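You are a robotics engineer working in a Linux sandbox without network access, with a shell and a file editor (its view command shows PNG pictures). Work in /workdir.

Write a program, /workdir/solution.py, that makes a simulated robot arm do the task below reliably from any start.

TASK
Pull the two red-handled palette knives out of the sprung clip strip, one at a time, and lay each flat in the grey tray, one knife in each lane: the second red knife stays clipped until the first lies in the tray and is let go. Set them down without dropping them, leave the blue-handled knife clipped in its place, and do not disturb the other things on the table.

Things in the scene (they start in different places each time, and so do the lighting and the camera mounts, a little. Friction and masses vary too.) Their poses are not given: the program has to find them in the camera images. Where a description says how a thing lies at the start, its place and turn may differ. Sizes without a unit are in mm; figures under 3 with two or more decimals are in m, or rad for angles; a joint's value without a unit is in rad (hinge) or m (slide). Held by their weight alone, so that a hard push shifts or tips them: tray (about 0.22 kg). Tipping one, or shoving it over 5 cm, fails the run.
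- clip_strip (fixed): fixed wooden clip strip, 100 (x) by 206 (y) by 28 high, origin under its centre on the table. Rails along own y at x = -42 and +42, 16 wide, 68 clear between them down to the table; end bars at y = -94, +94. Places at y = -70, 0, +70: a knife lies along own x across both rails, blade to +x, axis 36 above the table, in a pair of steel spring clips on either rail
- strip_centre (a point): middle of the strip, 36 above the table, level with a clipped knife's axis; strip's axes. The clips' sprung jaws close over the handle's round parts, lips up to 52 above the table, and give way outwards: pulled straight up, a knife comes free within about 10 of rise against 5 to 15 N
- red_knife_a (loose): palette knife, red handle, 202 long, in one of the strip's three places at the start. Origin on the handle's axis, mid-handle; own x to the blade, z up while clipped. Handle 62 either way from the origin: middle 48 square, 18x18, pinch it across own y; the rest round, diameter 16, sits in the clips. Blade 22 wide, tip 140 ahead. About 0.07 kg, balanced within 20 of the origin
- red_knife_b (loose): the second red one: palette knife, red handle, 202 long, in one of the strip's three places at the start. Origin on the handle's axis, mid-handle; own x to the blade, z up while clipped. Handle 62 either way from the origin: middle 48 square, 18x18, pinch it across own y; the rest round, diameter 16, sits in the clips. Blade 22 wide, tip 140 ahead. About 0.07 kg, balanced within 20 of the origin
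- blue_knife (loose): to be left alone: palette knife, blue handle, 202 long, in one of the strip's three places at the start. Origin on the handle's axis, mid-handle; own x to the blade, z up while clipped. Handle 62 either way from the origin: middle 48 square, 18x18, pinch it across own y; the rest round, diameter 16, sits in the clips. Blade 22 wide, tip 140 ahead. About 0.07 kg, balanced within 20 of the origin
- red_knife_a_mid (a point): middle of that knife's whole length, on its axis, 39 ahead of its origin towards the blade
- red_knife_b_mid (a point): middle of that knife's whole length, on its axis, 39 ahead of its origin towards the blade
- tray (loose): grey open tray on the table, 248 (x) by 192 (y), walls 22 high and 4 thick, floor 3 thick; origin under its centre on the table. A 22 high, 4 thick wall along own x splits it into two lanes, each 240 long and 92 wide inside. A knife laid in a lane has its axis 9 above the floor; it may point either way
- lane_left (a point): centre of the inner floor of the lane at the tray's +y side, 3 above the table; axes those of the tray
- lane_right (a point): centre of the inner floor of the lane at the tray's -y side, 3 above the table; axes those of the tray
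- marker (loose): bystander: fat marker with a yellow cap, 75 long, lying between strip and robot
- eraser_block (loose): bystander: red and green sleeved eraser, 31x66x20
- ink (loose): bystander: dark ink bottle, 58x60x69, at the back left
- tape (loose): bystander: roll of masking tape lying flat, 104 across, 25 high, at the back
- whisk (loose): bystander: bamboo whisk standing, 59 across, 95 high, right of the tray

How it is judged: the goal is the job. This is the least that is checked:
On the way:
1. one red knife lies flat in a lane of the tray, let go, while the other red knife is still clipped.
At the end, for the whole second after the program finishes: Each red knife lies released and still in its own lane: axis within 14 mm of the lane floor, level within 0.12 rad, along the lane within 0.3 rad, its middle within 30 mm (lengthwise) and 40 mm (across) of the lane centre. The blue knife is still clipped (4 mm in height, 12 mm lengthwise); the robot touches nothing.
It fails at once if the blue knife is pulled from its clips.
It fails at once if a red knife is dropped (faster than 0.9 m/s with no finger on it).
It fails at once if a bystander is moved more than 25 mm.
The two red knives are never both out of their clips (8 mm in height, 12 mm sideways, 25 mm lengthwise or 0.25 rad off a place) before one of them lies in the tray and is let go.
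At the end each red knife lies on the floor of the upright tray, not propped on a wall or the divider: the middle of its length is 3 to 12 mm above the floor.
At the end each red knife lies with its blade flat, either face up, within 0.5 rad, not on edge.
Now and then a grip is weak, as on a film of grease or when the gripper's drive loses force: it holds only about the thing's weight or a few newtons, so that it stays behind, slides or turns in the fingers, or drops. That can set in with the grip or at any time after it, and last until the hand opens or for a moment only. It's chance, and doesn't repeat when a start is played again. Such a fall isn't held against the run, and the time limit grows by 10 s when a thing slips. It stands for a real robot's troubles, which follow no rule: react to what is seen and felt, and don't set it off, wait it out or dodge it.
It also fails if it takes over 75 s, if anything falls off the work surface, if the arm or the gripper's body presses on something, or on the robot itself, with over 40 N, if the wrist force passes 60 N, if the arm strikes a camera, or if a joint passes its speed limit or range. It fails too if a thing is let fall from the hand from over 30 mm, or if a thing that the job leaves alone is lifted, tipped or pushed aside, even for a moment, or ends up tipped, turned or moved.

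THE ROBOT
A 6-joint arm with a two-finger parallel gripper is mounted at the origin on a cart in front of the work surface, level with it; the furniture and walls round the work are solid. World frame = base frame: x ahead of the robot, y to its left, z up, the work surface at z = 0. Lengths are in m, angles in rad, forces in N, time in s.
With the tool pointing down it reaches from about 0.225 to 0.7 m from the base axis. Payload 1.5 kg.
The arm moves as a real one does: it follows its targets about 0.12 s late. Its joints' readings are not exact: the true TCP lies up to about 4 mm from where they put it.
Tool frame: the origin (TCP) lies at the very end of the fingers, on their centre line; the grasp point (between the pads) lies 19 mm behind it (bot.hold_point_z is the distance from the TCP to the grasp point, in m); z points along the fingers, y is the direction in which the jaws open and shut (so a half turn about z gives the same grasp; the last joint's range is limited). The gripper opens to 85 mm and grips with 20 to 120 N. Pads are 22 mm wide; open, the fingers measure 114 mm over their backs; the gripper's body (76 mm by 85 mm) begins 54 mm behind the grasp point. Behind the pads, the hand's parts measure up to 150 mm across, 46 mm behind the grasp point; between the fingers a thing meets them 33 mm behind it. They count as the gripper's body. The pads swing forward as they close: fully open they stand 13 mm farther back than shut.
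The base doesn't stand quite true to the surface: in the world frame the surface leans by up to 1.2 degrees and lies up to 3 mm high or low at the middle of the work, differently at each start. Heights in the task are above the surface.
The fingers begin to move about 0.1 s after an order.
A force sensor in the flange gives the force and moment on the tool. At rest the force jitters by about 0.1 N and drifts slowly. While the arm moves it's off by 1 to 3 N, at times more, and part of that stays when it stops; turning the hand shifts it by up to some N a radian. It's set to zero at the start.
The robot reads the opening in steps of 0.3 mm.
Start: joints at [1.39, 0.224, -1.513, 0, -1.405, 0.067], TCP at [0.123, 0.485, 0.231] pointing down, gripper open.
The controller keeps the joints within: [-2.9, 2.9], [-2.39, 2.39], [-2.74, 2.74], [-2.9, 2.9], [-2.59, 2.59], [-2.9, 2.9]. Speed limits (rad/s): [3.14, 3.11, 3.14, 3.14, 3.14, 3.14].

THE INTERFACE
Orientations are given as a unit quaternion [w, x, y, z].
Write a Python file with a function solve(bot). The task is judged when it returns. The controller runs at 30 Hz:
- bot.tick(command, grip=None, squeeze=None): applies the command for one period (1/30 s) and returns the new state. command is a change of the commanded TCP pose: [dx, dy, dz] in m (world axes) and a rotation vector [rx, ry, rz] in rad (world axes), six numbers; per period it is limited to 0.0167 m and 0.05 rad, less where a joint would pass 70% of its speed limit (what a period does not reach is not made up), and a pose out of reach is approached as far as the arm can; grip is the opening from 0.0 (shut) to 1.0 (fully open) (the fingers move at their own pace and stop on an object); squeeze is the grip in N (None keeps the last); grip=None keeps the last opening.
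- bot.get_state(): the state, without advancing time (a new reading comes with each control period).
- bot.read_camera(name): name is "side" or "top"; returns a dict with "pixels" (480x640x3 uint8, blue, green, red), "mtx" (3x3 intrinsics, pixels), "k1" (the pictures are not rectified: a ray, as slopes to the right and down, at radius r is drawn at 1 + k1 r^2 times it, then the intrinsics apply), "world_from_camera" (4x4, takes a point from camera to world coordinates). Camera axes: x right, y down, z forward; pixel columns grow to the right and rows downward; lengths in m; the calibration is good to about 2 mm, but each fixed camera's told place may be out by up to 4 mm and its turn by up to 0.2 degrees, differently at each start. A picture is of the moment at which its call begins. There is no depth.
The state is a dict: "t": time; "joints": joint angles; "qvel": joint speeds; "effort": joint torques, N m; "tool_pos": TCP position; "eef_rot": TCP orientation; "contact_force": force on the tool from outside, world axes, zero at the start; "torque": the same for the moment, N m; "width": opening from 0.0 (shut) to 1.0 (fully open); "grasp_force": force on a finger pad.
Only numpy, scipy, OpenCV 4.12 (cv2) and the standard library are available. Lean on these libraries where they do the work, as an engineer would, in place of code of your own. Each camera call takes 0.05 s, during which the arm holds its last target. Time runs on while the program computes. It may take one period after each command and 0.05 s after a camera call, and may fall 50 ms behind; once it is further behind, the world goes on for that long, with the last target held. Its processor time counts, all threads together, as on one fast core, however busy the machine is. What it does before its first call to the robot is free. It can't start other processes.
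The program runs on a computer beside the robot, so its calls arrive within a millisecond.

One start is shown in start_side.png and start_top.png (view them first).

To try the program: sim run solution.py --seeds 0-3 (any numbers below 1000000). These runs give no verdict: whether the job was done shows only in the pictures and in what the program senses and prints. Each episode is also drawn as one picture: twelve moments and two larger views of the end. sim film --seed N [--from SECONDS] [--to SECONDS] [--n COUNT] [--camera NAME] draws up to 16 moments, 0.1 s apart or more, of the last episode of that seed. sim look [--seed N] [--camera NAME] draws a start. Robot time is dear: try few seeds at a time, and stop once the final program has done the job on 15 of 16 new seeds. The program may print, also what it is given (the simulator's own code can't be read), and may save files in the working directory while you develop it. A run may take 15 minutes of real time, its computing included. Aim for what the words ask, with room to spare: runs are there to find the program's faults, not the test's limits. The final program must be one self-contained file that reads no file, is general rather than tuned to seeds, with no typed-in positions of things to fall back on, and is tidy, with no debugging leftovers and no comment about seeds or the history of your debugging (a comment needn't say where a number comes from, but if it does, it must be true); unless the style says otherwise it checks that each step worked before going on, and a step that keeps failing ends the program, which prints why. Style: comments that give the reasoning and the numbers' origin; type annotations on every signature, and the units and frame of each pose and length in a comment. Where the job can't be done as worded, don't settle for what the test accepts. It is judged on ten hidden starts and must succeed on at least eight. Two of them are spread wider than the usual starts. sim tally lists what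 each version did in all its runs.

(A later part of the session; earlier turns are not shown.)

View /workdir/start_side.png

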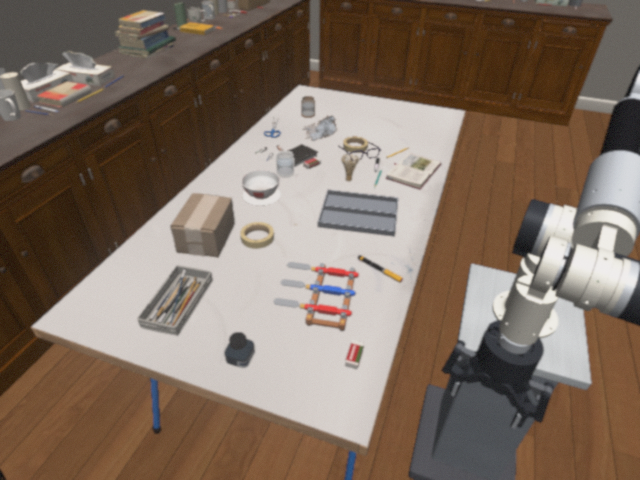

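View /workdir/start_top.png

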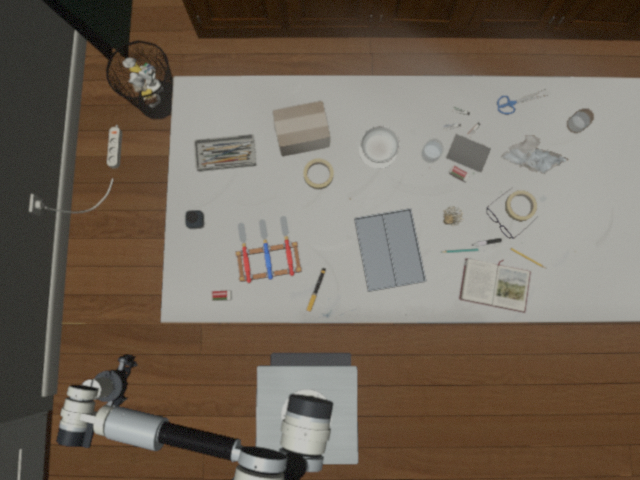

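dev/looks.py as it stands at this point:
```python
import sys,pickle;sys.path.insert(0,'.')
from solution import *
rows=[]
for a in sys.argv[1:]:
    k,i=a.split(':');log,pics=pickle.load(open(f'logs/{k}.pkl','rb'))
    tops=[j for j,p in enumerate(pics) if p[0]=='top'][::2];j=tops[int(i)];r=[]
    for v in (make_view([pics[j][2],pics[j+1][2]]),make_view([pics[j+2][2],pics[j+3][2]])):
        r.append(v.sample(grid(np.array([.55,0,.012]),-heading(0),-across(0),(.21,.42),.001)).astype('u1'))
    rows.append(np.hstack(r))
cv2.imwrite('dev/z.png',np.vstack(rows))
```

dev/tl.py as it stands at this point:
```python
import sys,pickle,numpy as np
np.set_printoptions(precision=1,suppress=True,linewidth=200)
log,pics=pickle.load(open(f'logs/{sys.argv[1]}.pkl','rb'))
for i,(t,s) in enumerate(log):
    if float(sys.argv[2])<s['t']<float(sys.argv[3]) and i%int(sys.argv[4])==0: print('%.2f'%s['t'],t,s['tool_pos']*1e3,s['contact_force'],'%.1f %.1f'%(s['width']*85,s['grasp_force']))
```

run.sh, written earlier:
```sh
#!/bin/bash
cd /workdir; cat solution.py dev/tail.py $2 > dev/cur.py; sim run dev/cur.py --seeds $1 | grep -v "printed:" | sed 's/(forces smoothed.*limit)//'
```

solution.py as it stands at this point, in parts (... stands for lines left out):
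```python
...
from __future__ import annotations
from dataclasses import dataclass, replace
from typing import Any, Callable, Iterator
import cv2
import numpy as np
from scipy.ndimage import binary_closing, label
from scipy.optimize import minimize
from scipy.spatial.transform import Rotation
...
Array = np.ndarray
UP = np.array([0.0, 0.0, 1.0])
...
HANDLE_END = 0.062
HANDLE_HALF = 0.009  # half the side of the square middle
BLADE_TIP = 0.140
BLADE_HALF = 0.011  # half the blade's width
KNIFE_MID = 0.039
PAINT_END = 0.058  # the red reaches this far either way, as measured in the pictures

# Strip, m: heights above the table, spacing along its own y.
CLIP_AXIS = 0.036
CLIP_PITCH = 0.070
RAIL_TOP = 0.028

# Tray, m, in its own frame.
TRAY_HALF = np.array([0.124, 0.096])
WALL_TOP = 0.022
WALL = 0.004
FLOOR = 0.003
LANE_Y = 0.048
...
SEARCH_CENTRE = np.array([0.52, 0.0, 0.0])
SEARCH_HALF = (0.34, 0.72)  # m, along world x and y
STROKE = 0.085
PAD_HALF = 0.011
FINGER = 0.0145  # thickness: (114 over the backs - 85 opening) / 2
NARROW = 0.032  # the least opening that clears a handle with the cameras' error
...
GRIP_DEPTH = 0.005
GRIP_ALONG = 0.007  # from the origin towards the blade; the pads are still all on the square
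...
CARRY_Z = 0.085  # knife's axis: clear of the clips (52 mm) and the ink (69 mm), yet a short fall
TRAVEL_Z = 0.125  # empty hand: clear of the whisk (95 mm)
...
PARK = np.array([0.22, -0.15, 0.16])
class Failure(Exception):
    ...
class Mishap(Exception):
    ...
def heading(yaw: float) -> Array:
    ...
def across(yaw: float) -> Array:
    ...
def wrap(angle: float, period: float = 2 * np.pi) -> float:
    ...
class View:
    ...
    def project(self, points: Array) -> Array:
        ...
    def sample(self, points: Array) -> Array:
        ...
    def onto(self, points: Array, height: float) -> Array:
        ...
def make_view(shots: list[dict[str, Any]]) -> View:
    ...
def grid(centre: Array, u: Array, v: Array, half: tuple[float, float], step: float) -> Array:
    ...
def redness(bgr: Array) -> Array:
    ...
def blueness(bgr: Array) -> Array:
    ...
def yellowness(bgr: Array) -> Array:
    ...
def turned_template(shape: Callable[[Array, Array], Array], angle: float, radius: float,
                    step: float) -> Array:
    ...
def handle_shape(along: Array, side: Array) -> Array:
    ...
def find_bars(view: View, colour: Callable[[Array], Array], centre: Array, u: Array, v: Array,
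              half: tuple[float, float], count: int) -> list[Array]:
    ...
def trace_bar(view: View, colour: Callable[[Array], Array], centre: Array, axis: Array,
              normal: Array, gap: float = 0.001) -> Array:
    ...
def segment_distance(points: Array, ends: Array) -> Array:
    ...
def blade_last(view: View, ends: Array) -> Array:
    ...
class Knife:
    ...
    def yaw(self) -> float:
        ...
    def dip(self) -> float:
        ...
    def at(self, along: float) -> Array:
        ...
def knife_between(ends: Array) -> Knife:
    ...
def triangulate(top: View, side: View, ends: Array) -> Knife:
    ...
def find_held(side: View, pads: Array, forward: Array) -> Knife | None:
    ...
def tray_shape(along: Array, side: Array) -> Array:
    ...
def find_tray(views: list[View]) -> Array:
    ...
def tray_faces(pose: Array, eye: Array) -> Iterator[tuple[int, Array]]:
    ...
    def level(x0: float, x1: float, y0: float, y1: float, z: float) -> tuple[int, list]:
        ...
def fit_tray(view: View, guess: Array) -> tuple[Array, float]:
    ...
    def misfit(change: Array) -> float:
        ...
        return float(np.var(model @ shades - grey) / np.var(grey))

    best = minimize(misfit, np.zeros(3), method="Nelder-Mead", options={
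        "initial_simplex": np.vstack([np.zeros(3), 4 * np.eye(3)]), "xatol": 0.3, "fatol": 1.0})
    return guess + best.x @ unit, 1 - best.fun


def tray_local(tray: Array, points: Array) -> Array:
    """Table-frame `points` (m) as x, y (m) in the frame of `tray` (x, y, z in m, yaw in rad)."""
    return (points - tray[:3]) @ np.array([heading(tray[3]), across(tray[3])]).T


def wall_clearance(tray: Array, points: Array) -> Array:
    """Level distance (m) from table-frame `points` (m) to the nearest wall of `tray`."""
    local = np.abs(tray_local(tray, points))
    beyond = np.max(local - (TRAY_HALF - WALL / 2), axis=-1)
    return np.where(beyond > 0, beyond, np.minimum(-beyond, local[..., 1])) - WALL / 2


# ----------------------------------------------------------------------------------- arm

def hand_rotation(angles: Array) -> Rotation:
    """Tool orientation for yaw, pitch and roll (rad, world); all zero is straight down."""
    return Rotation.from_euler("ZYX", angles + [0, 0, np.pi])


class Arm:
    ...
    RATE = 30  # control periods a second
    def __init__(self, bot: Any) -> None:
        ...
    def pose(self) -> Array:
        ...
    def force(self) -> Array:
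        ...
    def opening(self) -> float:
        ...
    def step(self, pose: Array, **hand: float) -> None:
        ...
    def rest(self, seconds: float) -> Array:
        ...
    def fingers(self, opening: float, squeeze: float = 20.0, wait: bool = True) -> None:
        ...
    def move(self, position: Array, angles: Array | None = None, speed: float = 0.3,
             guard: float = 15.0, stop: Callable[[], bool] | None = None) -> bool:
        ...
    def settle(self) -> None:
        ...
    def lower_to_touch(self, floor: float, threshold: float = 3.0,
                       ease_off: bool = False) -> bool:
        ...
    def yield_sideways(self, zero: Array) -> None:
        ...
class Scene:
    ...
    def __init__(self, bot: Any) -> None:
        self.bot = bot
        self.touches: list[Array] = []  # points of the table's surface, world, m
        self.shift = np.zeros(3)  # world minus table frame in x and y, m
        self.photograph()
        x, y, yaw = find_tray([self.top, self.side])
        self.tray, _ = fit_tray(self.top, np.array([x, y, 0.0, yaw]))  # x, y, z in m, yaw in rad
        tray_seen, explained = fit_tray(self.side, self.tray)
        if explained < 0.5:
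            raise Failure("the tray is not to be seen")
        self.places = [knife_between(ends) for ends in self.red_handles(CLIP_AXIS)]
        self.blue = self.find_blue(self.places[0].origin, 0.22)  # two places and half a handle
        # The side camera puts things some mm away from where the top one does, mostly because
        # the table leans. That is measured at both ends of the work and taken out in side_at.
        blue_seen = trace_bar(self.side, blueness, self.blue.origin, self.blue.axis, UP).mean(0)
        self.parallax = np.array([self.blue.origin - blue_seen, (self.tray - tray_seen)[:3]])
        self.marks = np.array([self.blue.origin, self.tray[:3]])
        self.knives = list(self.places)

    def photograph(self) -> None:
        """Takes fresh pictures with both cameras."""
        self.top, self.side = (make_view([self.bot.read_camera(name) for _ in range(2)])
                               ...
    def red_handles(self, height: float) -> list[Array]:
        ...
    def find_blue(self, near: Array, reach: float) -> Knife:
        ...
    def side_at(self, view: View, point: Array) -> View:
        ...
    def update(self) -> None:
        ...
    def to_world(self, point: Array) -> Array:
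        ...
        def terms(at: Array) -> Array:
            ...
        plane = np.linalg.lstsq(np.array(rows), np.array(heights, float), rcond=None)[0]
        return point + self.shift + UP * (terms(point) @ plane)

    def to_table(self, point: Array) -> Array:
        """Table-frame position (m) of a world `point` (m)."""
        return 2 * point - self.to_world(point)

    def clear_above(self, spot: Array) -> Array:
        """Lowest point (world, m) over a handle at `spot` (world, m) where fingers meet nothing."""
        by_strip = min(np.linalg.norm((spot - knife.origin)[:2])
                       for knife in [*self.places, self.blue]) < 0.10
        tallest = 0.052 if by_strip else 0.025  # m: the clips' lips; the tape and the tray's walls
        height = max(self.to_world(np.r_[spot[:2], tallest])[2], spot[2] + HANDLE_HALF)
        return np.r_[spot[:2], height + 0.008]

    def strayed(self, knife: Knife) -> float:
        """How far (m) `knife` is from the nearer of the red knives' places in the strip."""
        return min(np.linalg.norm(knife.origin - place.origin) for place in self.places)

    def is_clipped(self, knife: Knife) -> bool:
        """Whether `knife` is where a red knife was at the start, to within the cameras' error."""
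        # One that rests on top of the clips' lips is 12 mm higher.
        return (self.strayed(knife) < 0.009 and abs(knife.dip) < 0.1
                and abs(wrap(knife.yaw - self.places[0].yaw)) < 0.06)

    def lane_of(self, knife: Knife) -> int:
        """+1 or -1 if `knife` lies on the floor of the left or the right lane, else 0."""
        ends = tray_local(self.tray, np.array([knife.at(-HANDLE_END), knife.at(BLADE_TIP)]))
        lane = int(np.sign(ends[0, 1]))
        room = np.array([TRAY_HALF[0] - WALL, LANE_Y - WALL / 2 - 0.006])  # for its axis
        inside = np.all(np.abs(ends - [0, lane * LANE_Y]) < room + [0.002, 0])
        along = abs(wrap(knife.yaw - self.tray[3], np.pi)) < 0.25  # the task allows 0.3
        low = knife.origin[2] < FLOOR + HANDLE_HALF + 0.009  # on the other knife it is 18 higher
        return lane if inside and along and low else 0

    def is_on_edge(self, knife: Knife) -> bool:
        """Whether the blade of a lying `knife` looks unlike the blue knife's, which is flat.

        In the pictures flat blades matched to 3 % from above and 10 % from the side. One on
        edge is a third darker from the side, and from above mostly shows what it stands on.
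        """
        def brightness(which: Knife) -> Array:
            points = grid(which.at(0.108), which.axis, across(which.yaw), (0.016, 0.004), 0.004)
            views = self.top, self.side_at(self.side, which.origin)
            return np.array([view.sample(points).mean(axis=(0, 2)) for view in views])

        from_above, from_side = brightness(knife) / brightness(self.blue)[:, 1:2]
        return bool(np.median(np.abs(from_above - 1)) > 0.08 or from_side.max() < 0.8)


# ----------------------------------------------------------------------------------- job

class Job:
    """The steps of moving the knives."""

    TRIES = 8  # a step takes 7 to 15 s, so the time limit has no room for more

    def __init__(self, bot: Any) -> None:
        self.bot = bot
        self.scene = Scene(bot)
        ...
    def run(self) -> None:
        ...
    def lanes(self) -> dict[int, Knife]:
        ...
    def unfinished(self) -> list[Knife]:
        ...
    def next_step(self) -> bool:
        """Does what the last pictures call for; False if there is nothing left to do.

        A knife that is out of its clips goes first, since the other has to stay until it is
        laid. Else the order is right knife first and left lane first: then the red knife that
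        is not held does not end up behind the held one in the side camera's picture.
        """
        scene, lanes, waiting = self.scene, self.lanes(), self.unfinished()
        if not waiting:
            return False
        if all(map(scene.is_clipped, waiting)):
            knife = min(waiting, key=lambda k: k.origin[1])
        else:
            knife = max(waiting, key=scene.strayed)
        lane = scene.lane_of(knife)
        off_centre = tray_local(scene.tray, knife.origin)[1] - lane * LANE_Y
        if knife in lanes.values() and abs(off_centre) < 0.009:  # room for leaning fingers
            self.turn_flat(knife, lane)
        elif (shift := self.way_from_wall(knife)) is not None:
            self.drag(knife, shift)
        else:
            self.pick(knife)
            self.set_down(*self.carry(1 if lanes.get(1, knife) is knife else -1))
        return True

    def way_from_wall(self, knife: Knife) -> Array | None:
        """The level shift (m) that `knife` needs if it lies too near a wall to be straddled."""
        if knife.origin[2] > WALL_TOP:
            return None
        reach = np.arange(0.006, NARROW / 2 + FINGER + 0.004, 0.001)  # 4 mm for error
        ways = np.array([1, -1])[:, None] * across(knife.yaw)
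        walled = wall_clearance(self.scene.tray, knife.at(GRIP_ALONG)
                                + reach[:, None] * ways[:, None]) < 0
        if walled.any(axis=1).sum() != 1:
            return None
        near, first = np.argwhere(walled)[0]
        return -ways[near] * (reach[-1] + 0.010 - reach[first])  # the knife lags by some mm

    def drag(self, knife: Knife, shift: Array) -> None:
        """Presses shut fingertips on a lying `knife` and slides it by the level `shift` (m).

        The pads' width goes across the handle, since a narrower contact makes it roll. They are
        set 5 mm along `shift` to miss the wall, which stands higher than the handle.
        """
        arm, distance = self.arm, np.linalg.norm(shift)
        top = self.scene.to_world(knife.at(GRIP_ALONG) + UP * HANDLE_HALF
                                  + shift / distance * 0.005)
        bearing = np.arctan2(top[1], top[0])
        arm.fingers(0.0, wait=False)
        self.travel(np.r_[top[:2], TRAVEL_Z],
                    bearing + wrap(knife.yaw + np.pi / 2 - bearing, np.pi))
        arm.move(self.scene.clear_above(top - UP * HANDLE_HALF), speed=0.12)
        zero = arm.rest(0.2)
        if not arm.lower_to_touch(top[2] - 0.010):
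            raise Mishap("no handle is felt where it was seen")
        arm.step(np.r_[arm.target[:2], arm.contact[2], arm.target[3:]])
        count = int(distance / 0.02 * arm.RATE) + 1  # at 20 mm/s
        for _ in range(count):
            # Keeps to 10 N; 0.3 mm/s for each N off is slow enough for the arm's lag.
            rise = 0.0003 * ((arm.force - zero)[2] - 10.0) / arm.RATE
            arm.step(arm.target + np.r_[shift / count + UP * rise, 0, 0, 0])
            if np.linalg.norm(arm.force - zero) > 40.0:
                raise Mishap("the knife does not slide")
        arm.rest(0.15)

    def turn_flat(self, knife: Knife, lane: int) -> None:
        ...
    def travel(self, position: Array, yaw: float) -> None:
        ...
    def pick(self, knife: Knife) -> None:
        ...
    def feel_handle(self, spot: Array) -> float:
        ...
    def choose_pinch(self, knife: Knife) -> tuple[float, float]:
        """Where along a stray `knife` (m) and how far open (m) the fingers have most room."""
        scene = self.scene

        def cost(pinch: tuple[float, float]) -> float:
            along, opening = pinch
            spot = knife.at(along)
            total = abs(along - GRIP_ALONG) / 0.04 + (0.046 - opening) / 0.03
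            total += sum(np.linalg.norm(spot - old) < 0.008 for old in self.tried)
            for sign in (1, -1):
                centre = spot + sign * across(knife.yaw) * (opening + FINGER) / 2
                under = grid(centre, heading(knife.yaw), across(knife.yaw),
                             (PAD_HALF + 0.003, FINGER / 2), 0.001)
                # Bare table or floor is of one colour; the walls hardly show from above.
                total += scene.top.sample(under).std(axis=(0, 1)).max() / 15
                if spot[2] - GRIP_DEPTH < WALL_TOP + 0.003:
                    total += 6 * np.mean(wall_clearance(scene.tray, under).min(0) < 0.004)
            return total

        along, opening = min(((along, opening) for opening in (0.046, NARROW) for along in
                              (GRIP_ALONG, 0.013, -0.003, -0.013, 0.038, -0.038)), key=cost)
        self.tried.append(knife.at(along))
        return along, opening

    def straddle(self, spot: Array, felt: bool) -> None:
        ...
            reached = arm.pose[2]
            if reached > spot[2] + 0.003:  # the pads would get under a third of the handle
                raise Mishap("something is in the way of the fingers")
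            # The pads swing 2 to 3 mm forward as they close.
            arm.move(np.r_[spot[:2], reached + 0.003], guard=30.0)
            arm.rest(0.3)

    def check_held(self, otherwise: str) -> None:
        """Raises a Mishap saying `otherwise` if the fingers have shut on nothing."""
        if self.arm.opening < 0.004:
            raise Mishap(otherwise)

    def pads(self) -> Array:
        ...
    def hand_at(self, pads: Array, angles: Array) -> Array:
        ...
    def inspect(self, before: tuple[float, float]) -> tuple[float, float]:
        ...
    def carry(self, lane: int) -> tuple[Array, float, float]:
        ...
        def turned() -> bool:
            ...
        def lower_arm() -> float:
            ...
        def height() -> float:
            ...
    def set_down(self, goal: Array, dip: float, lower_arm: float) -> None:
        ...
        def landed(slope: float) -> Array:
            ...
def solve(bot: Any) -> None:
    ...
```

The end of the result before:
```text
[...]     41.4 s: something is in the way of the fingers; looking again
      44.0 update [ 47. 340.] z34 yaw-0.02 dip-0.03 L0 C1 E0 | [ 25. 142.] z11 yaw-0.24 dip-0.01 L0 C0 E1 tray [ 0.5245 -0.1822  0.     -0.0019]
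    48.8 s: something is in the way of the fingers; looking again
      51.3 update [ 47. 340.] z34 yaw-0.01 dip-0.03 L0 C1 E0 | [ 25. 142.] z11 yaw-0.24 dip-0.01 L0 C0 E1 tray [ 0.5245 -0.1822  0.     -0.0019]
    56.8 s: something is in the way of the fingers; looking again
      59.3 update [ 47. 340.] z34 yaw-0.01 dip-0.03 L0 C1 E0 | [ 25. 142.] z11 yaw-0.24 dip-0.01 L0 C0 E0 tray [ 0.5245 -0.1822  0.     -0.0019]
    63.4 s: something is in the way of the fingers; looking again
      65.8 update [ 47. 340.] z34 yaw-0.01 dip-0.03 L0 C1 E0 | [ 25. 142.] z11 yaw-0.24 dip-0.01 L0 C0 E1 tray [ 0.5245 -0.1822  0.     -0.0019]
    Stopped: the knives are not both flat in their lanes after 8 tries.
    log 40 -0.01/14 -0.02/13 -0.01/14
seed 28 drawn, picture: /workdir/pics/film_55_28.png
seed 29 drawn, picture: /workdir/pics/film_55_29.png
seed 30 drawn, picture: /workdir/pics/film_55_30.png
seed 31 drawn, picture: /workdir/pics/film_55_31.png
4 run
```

```bash
cd /workdir; python3 dev/looks.py 40:1 37:1 38:1; python3 dev/tl.py 40 16.6 17.8 3; python3 - <<'E'
import pickle,numpy as np
for k in (37,38,36):
    log,_=pickle.load(open(f'logs/{k}.pkl','rb'))
    f=np.array([np.linalg.norm(s['contact_force']) for t,s in log]);i=f.argmax()
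    print(k,[(round(log[j][1]['t'],2),log[j][0],round(log[j][1]['tool_pos'][2]*1e3,1).item(),round(f[j]).__int__(),round(log[j][1]['width']*85)) for j in range(i-14,i+4,2)])
E
python3 dev/tl.py 36 22 26.7 5
```

View /workdir/dev/z.png

```text
16.61 pick [519.1 -33.7  34.4] [ 0.8 -3.4  0.3] 46.0 0.0
16.71 pick [519.1 -33.7  32.9] [ 0.5 -3.8  0.6] 46.0 0.0
16.81 pick [519.1 -33.7  31.4] [-0.1 -3.6  0.6] 46.0 0.0
16.91 pick [519.1 -33.7  29.9] [-0.4 -4.1 -0.1] 46.0 0.0
17.01 pick [519.1 -33.7  28.4] [-0.4 -3.3  0.2] 46.0 0.0
17.11 pick [519.1 -33.7  26.9] [ 0.2 -3.4  0.1] 46.0 0.0
17.21 pick [519.1 -33.7  25.4] [-0.2 -4.   0.1] 46.0 0.1
17.31 pick [519.1 -33.7  23.9] [ 0.  -3.7  0.8] 46.0 0.1
17.41 pick [519.1 -33.7  22.4] [-0.1 -3.5  0.7] 46.0 0.1
17.51 pick [519.1 -33.7  20.9] [-0.1 -4.   0.3] 46.0 0.1
17.61 pick [519.2 -33.7  19.6] [-2.  -3.1  9. ] 46.0 4.6
17.71  [519.2 -33.7  19.5] [-3.1 -2.7 17.7] 46.0 8.9
37 [(17.82, 'pick', 6.6, 2, 46), (17.89, 'pick', 5.6, 2, 46), (17.96, 'pick', 4.6, 2, 46), (18.02, 'pick', 3.6, 2, 46), (18.09, 'pick', 3.2, 2, 46), (18.16, 'pick', 3.2, 1, 46), (18.23, 'pick', 3.2, 1, 46), (18.29, 'pick', 3.8, 40, 38), (18.36, 'pick', 4.6, 38, 30)]
38 [(18.62, 'pick', 3.4, 7, 46), (18.69, 'pick', 2.4, 8, 46), (18.76, 'pick', 2.0, 8, 46), (18.82, 'pick', 2.0, 8, 46), (18.89, 'pick', 2.0, 8, 46), (18.96, 'pick', 2.1, 21, 38), (19.02, 'pick', 2.8, 43, 28), (19.09, 'pick', 3.3, 46, 18), (19.16, 'pick', 3.4, 35, 18)]
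36 [(34.88, 'pick', 29.9, 9, 17), (34.94, 'pick', 29.9, 9, 17), (35.01, 'pick', 29.9, 9, 17), (35.08, 'pick', 29.9, 9, 17), (35.14, 'pick', 29.9, 16, 17), (35.21, 'pick', 29.8, 21, 17), (35.27, 'pick', 29.8, 27, 17), (35.34, 'pick', 30.0, 30, 16), (35.41, 'pick', 30.0, 29, 16)]
22.05 set_down [ 517.1 -154.5   74.1] [ 0.5 -0.4  0.1] 13.6 68.6
22.22 set_down [ 517.  -154.4   71.5] [ 0.2 -0.  -0.1] 13.6 68.6
22.38 set_down [ 516.9 -154.4   68.9] [ 0.7  0.3 -0.6] 13.6 68.6
22.55 set_down [ 516.9 -154.3   66.4] [ 0.3 -0.3 -0.3] 13.6 68.6
22.72 set_down [ 516.9 -154.3   63.9] [ 0.6 -0.2 -0.3] 13.6 68.6
22.88 set_down [ 516.9 -154.3   61.4] [ 0.2 -0.1 -0.3] 13.6 68.6
23.05 set_down [ 517.  -154.2   58.9] [ 0.1 -0.1 -0.1] 13.6 68.5
23.22 set_down [ 516.9 -154.2   56.6] [ 0.2 -0.1 -0.2] 13.6 68.5
23.38 set_down [ 516.9 -154.2   56.5] [0.4 0.  0.1] 15.3 42.8
23.55 set_down [ 516.9 -154.2   56.5] [ 0.6 -0.1 -0.4] 15.3 42.8
23.72 set_down [ 516.8 -154.1   56.4] [ 0.8 -0.5  0.3] 15.3 42.8
23.88 set_down [ 514.9 -153.9   53.7] [0.4 0.2 0.3] 15.3 42.8
24.05 set_down [ 512.3 -155.3   46.5] [ 0.6 -0.2  0.8] 15.3 42.8
24.22 set_down [ 509.5 -156.3   39.3] [1.  0.2 0.7] 15.3 42.8
24.38 set_down [ 508.1 -156.8   35.5] [1.2 0.  1.3] 15.3 42.7
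24.55 set_down [ 508.  -156.8   35.1] [0.8 0.1 1.5] 15.3 42.7
24.72 set_down [ 508.  -156.9   35.1] [ 0.2 -0.3  1.9] 15.3 42.7
24.88 set_down [ 508.  -156.8   32.8] [ 0.2 -0.4  1.6] 15.3 42.8
25.05 set_down [ 507.9 -156.7   30.2] [ 0.2 -0.5  1.8] 15.3 42.7
25.22 set_down [ 508.  -156.7   27.7] [-0.2  0.   1.9] 15.3 42.7
25.38 set_down [ 508.3 -157.2   25.7] [-0.8 -0.6  5.3] 15.3 43.4
25.55 set_down [ 508.4 -157.2   23.2] [-0.1 -0.5  5.4] 15.3 44.7
25.72 set_down [ 508.2 -157.2   20.7] [-2.1 -0.8 13.3] 15.3 47.3
25.88 set_down [ 508.3 -157.2   20.6] [-2.6 -0.  14.8] 15.3 48.2
26.05 set_down [ 508.4 -157.1   21.1] [1.5 0.5 4.2] 15.3 46.7
26.22 set_down [ 507.4 -156.5   23.2] [0.2 0.1 4. ] 15.3 46.3
26.38 set_down [ 507.3 -156.5   23.1] [ 0.6 -0.5 -0.2] 28.6 0.0
26.55 set_down [ 507.7 -156.8   23. ] [ 0.3 -0.1  0.5] 34.0 0.0
```

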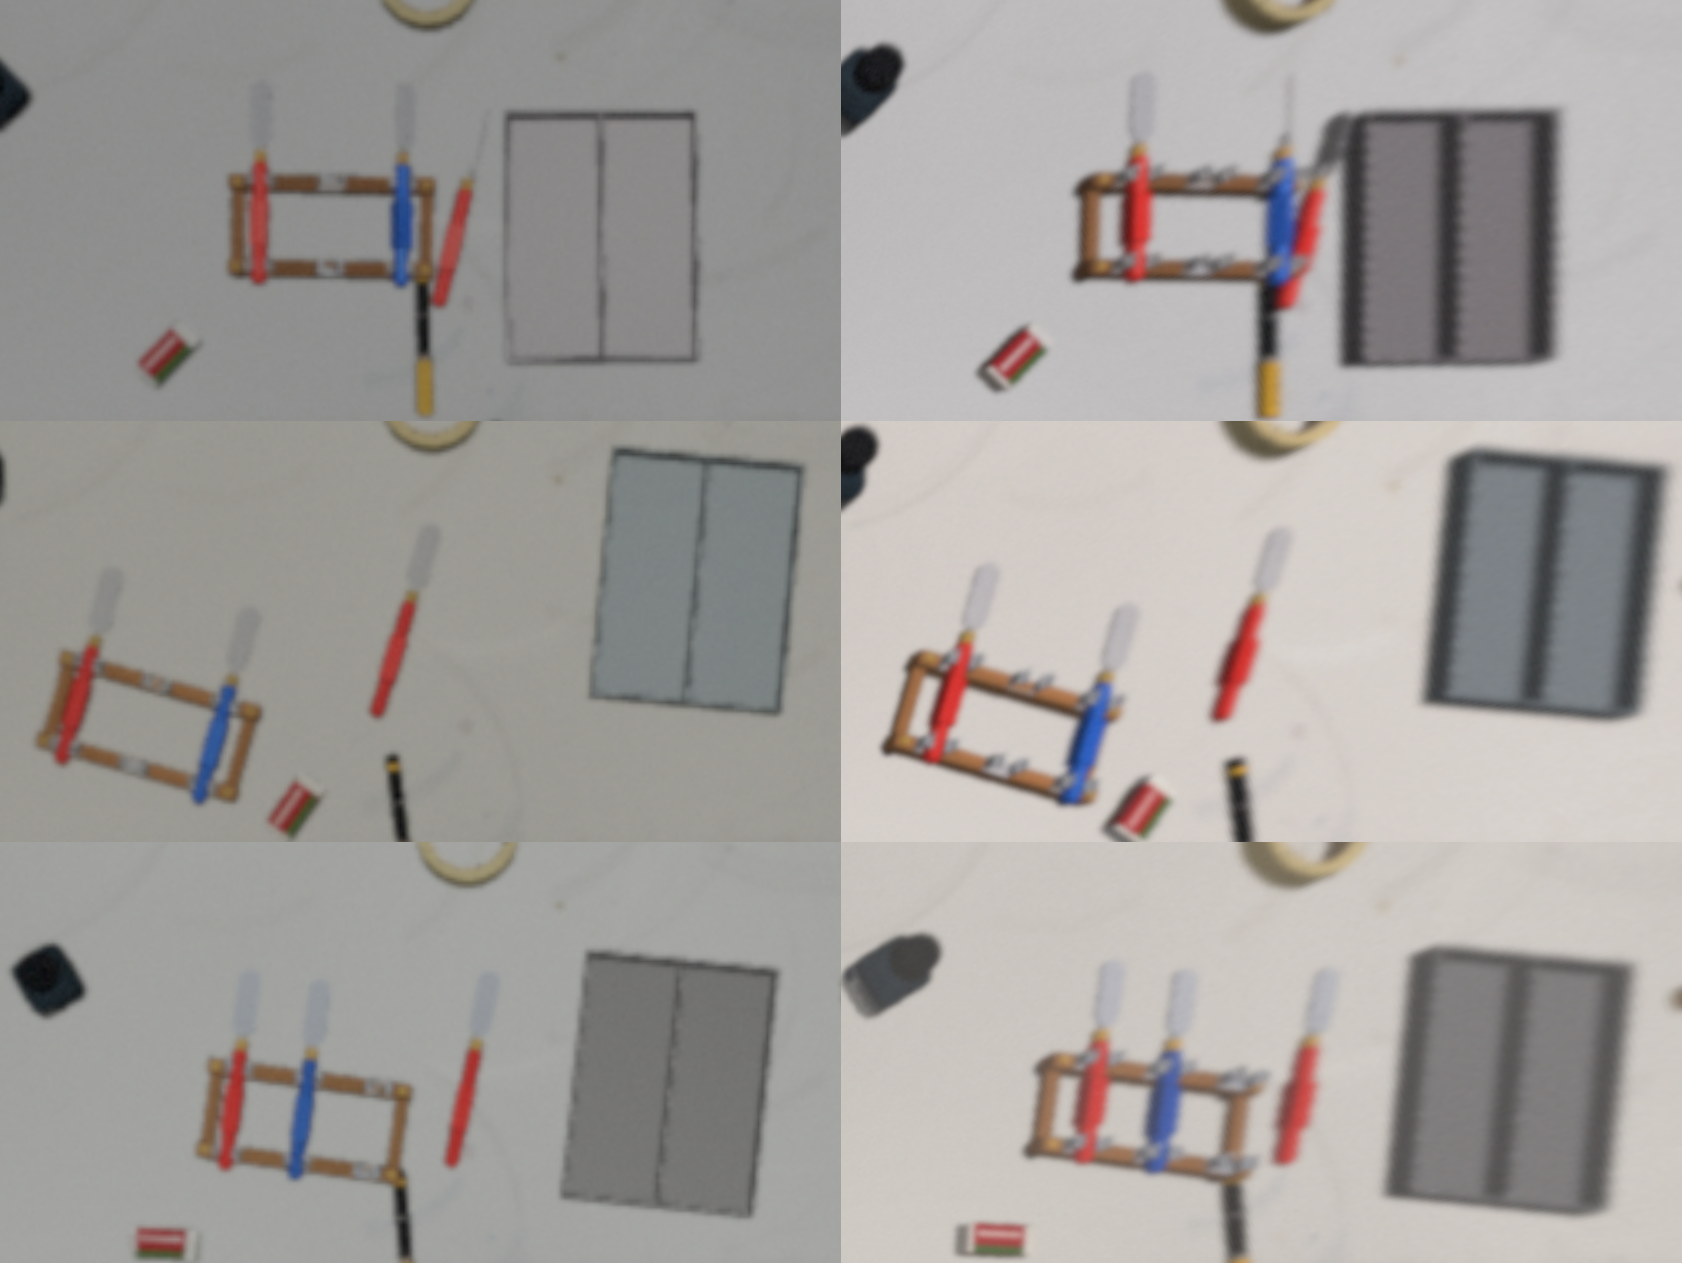

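```bash
cd /workdir; python3 - <<'E'
s=open('solution.py').read()
def R(a,b):
    global s
    assert a in s,a
    s=s.replace(a,b)
def between(a,b,new):
    global s
    i=s.index(a);j=s.index(b,i);s=s[:i]+new+s[j:]
R("CLIP_PITCH = 0.070\n","STRIP_HALF = np.array([0.050, 0.103])\n")
R("# Strip, m: heights above the table, spacing along its own y.","# Strip, m, in its own frame.")
between("def tray_local(","# ----------------------------------------------------------------------------------- arm",'''def local_xy(pose: Array, points: Array) -> Array:
    """Table-frame `points` (m) as x, y (m) of a thing at `pose` (x, y, z in m, yaw in rad)."""
    return (points - pose[:3]) @ np.array([heading(pose[3]), across(pose[3])]).T


''')
s=s.replace("tray_local(","local_xy(")
R('''        self.knives = list(self.places)
''','''        self.knives = list(self.places)
        centre = np.mean([knife.origin for knife in [*self.places, self.blue]], axis=0)
        self.strip = np.r_[centre, self.blue.yaw]  # x, y, z in m, yaw in rad
        self.flat_blade = self.blade_brightness(self.blue)[:, 1:2]
''')
between("    def clear_above(","    def strayed(",'''    def clear_above(self, spot: Array) -> Array:
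        """Lowest point (world, m) over a handle at `spot` (world, m) where fingers meet nothing."""
        by_strip = np.all(np.abs(local_xy(self.strip, spot)) < STRIP_HALF + 0.05)
        tallest = 0.052 if by_strip else 0.025  # m: the clips' lips; the tape and the tray's walls
        height = max(self.to_world(np.r_[spot[:2], tallest])[2], spot[2] + HANDLE_HALF)
        return np.r_[spot[:2], height + 0.008]

    def room(self, points: Array) -> float:
        """Least level distance (m) from `points` (m) to a tray wall or the strip, if as low."""
        in_tray = np.abs(local_xy(self.tray, points))
        beyond = np.max(in_tray - (TRAY_HALF - WALL / 2), axis=-1)
        to_wall = np.where(beyond > 0, beyond, np.minimum(-beyond, in_tray[..., 1])) - WALL / 2
        to_strip = np.max(np.abs(local_xy(self.strip, points)) - STRIP_HALF, axis=-1)
        return min(to_wall[points[..., 2] < WALL_TOP + 0.003].min(initial=1.0),
                   to_strip[points[..., 2] < RAIL_TOP].min(initial=1.0))

''')
between("    def is_on_edge(","\n\n# ----------------------------------------------------------------------------------- job",'''    def blade_brightness(self, knife: Knife) -> Array:
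        """Brightness along three lines 4 mm apart on the blade, from above and from the side."""
        points = grid(knife.at(0.108), knife.axis, across(knife.yaw), (0.016, 0.004), 0.004)
        views = self.top, self.side_at(self.side, knife.origin)
        return np.array([view.sample(points).mean(axis=(0, 2)) for view in views])

    def is_on_edge(self, knife: Knife) -> bool:
        """Whether the blade of a lying `knife` looks unlike the blue one's did at the start.

        In the pictures flat blades matched to 3 % from above and 10 % from the side. One on
        edge is a third darker from the side, and from above mostly shows what it stands on.
        """
        from_above, from_side = self.blade_brightness(knife) / self.flat_blade
        return bool(np.median(np.abs(from_above - 1)) > 0.08 or from_side.max() < 0.8)
''')
R('''class Job:
''','''def footprints(spot: Array, yaw: float, opening: float) -> Array:
    """Grids of points (m) under the two fingertips, `opening` (m) apart round `spot` (m)."""
    return np.array([grid(spot + sign * across(yaw) * (opening + FINGER) / 2 - UP * GRIP_DEPTH,
                          heading(yaw), across(yaw), (PAD_HALF + 0.003, FINGER / 2), 0.001)
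                     for sign in (1, -1)])


class Job:
''')
between("    def way_from_wall(","    def drag(",'''    def shift_for_room(self, knife: Knife) -> Array | None:
        """The sideways shift (m) that `knife` needs, if it lies too tight to be straddled."""
        def room(offset: float) -> float:
            spot = knife.at(GRIP_ALONG) + offset * across(knife.yaw)
            path = np.linspace(knife.at(GRIP_ALONG), spot, 20)
            if self.scene.room(path) < 0:  # it cannot pass through a wall
                return -1.0
            return self.scene.room(footprints(spot, knife.yaw, NARROW))

        if room(0.0) > 0.003:
            return None
        # The nearest place with 12 mm to spare, else the roomiest within 40 mm.
        offset = max(np.arange(-0.04, 0.041, 0.002), key=lambda o: (min(room(o), 0.012), -abs(o)))
        return offset * across(knife.yaw) if abs(offset) > 0.005 and room(offset) > 0 else None

''')
R("self.way_from_wall(knife)","self.shift_for_room(knife)")
R("to miss the wall, which stands higher than the handle.","to miss what it lies against, which stands higher than it.")
between("            for sign in (1, -1):\n                centre = spot","        along, opening = min(",'''            under = footprints(spot, knife.yaw, opening)
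            total += np.clip(0.005 - scene.room(under), 0, 0.01) / 0.002
            # Other things show in the picture, where bare table or floor is of one colour.
            return total + sum(scene.top.sample(tip).std(axis=(0, 1)).max() / 15 for tip in under)

''')
between('''        if felt:
            blocked''',"    def check_held",'''        swing = 0.004  # m: the pads swing up to 3 mm forward as they close, so they need room
        if felt:
            if not arm.move(spot - UP * GRIP_DEPTH, speed=0.035, guard=7.0):
                raise Mishap("something is in the way of the fingers")
        else:
            arm.move(self.scene.clear_above(spot), speed=0.12)
            arm.rest(0.2)
            arm.lower_to_touch(spot[2] - GRIP_DEPTH - swing - 0.001)
            reached = arm.pose[2]
            if reached > spot[2]:  # the pads would get only a sliver of the handle
                raise Mishap("something is in the way of the fingers")
            arm.move(np.r_[spot[:2], reached + swing], guard=30.0)
            arm.rest(0.2)
        arm.rest(0.2)

''')
open('solution.py','w').write(s)
E
sed -i 's/tray_local/local_xy/' dev/tail.py; dev/run.sh 31-34 dev/inj_drop.py; awk 'length>100' solution.py
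```

```text
seed 31: ran (64.71 s, 1.74 s of it while the program computed)
  peaks : {'wrist_N': 21.59, 'joint_speed': 0.36}
      8.9 pick w 16.0 shift [-0.0189 -1.2373  0.    ] touch [3.9]
      inject drop at 0.15
    9.9 s: the knife slipped out of the fingers; looking again
      12.2 update [ 47. 340.] z34 yaw-0.02 dip-0.03 L0 C1 E0 | [ 31. 131.] z10 yaw-0.25 dip-0.00 L0 C0 E0 tray [ 0.5245 -0.1822  0.     -0.0019]
      20.1 drag done
      23.1 update [  1. 361.] z34 yaw0.13 dip-0.03 L0 C1 E0 | [  9. 115.] z13 yaw-0.07 dip-0.01 L0 C0 E0 tray [ 0.5192 -0.1992  0.     -0.1452]
      28.7 drag done
      31.7 update [  1. 361.] z34 yaw0.13 dip-0.03 L0 C1 E0 | [  9. 137.] z10 yaw-0.06 dip-0.00 L0 C0 E0 tray [ 0.5192 -0.1993  0.     -0.144 ]
      41.1 pick w 17.4 shift [-0.0189 -1.2373  0.    ] touch [3.9]
      42.1 carry -0.01/14 -0.02/13 -0.01/14 -0.02/7 -0.01/8 -0.02/6
      45.8 set_down pads z 12.1 r 0.515
      48.2 update [  1. 361.] z34 yaw0.13 dip-0.03 L0 C1 E0 | [-1. 46.] z14 yaw-0.00 dip-0.01 L1 C0 E0 tray [ 0.5192 -0.1993  0.     -0.144 ]
      55.8 pick w 16.0 shift [-0.0291 -1.8456  0.    ] touch [3.9, -2.4, 4.5]
      57.9 carry -0.02/15 -0.01/15 -0.02/13 -0.02/15 -0.02/10 -0.02/6
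      61.0 set_down pads z 15.0 r 0.536
      63.4 update [ -5. -44.] z15 yaw0.02 dip-0.03 L-1 C0 E0 | [-1. 46.] z14 yaw-0.00 dip-0.01 L1 C0 E0 tray [ 0.5192 -0.1993  0.     -0.144 ]
    Both red knives lie in their lanes.
    log 43 
seed 32: ran (45.68 s, 1.18 s of it while the program computed)
  peaks : {'wrist_N': 28.25, 'joint_speed': 0.43}
      9.0 pick w 16.0 shift [-0.3882 -3.7652  0.    ] touch [4.6]
      inject drop at 0
    9.6 s: the knife slipped out of the fingers; looking again
      12.2 update [123. 324.] z41 yaw0.30 dip-0.17 L0 C0 E0 | [141. 396.] z34 yaw-0.17 dip-0.00 L0 C1 E0 tray [ 0.5418 -0.1746  0.      0.0661]
      19.9 pick w 20.1 shift [-0.3882 -3.7652  0.    ] touch [4.6]
      22.2 carry 0.03/2 -0.22/-5 0.02/-6 0.03/-8 0.06/-7 0.03/-6 0.04/-4
      25.9 set_down pads z 13.3 r 0.513
      28.3 update [-2. 46.] z14 yaw-0.05 dip-0.01 L1 C0 E0 | [140. 396.] z34 yaw-0.17 dip-0.00 L0 C1 E0 tray [ 0.5418 -0.1745  0.      0.0649]
      36.2 pick w 16.0 shift [-0.5549 -5.3538  0.    ] touch [4.6, 1.3, 5.0]
      38.7 carry 0.04/3 0.04/3 0.01/3 -0.00/4 0.00/7 0.00/7 -0.00/8
      41.8 set_down pads z 14.2 r 0.560
      44.3 update [-2. 46.] z14 yaw-0.05 dip-0.01 L1 C0 E0 | [ -3. -40.] z16 yaw0.03 dip-0.01 L-1 C0 E0 tray [ 0.5418 -0.1745  0.      0.0649]
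    Both red knives lie in their lanes.
    log 41 
seed 33: ran (59.68 s, 1.35 s of it while the program computed)
  peaks : {'wrist_N': 19.9, 'joint_speed': 0.46}
      8.7 pick w 16.0 shift [0.0476 0.3142 0.    ] touch [1.6]
      inject drop at 0.45
    10.5 s: the knife slipped out of the fingers; looking again
      12.6 update [-71. 261.] z13 yaw0.58 dip0.01 L0 C0 E1 | [-152.  571.] z35 yaw0.11 dip0.01 L0 C1 E0 tray [ 0.4886 -0.2757  0.     -0.2547]
      20.2 pick w 17.0 shift [0.0476 0.3142 0.    ] touch [1.6]
      21.6 carry -0.07/8 0.05/6 0.03/6 0.01/6 -0.07/8 0.01/5 0.04/6 0.03/7 0.02/7
      24.8 set_down pads z 12.7 r 0.519
      27.2 update [-1. 44.] z15 yaw0.01 dip-0.00 L1 C0 E1 | [-152.  571.] z35 yaw0.11 dip0.03 L0 C1 E0 tray [ 0.4886 -0.2757  0.     -0.2547]
      39.5 turn_flat done
      41.9 update [-1. 51.] z15 yaw0.13 dip0.03 L1 C0 E0 | [-156.  570.] z35 yaw0.11 dip0.03 L0 C1 E0 tray [ 0.4891 -0.2758  0.     -0.2601]
      49.6 pick w 15.7 shift [-0.073 -0.502  0.   ] touch [1.6, 3.2, 1.5]
      52.8 carry -0.06/7 -0.06/7 0.04/5 0.02/10 0.01/6 -0.02/8 0.01/8 0.01/8 0.02/8
      56.0 set_down pads z 14.5 r 0.544
      58.3 update [-1. 51.] z15 yaw0.13 dip0.03 L1 C0 E0 | [ -1. -48.] z16 yaw-0.00 dip0.01 L-1 C0 E0 tray [ 0.4891 -0.2758  0.     -0.2601]
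    Both red knives lie in their lanes.
    log 44 
seed 34: ran (57.19 s, 1.43 s of it while the program computed)
  peaks : {'wrist_N': 21.05, 'joint_speed': 0.44}
      8.7 pick w 16.0 shift [-0.1628  1.7455  0.    ] touch [1.3]
      inject drop at 0.6
    10.9 s: the knife slipped out of the fingers; looking again
      13.2 update [-194.  628.] z37 yaw0.33 dip-0.01 L0 C1 E0 | [-41. 106.] z13 yaw0.02 dip0.01 L0 C0 E0 tray [ 0.5727 -0.3383  0.     -0.2432]
      19.9 drag done
      23.5 update [-192.  629.] z37 yaw0.33 dip-0.01 L0 C1 E0 | [-41. 138.] z11 yaw0.02 dip0.01 L0 C0 E0 tray [ 0.5726 -0.3383  0.     -0.241 ]
      31.6 pick w 16.0 shift [-0.1628  1.7455  0.    ] touch [1.3]
      32.7 carry 0.01/7 0.01/7 0.01/7 0.01/7 -0.01/7 -0.03/36 -0.00/7 -0.00/8 0.00/8 0.00/8
      36.0 set_down pads z 12.5 r 0.621
      38.6 update [-192.  629.] z37 yaw0.33 dip-0.01 L0 C1 E0 | [-1. 42.] z16 yaw-0.02 dip0.01 L1 C0 E0 tray [ 0.5726 -0.3383  0.     -0.241 ]
      46.5 pick w 16.0 shift [-0.357   3.9678  0.    ] touch [1.3, -0.0, 1.8]
      50.0 carry 0.02/7 0.03/7 0.01/7 -0.04/7 -0.04/7 -0.05/7 0.05/6 -0.04/9 -0.05/7 -0.04/7
      53.2 set_down pads z 15.1 r 0.646
      55.8 update [ -2. -45.] z16 yaw-0.00 dip0.01 L-1 C0 E0 | [-0. 42.] z16 yaw-0.02 dip0.01 L1 C0 E0 tray [ 0.5722 -0.3382  0.     -0.2413]
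    Both red knives lie in their lanes.
    log 42 
seed 31 drawn, picture: /workdir/pics/film_59_31.png
seed 32 drawn, picture: /workdir/pics/film_59_32.png
seed 33 drawn, picture: /workdir/pics/film_59_33.png
seed 34 drawn, picture: /workdir/pics/film_59_34.png
4 run
```

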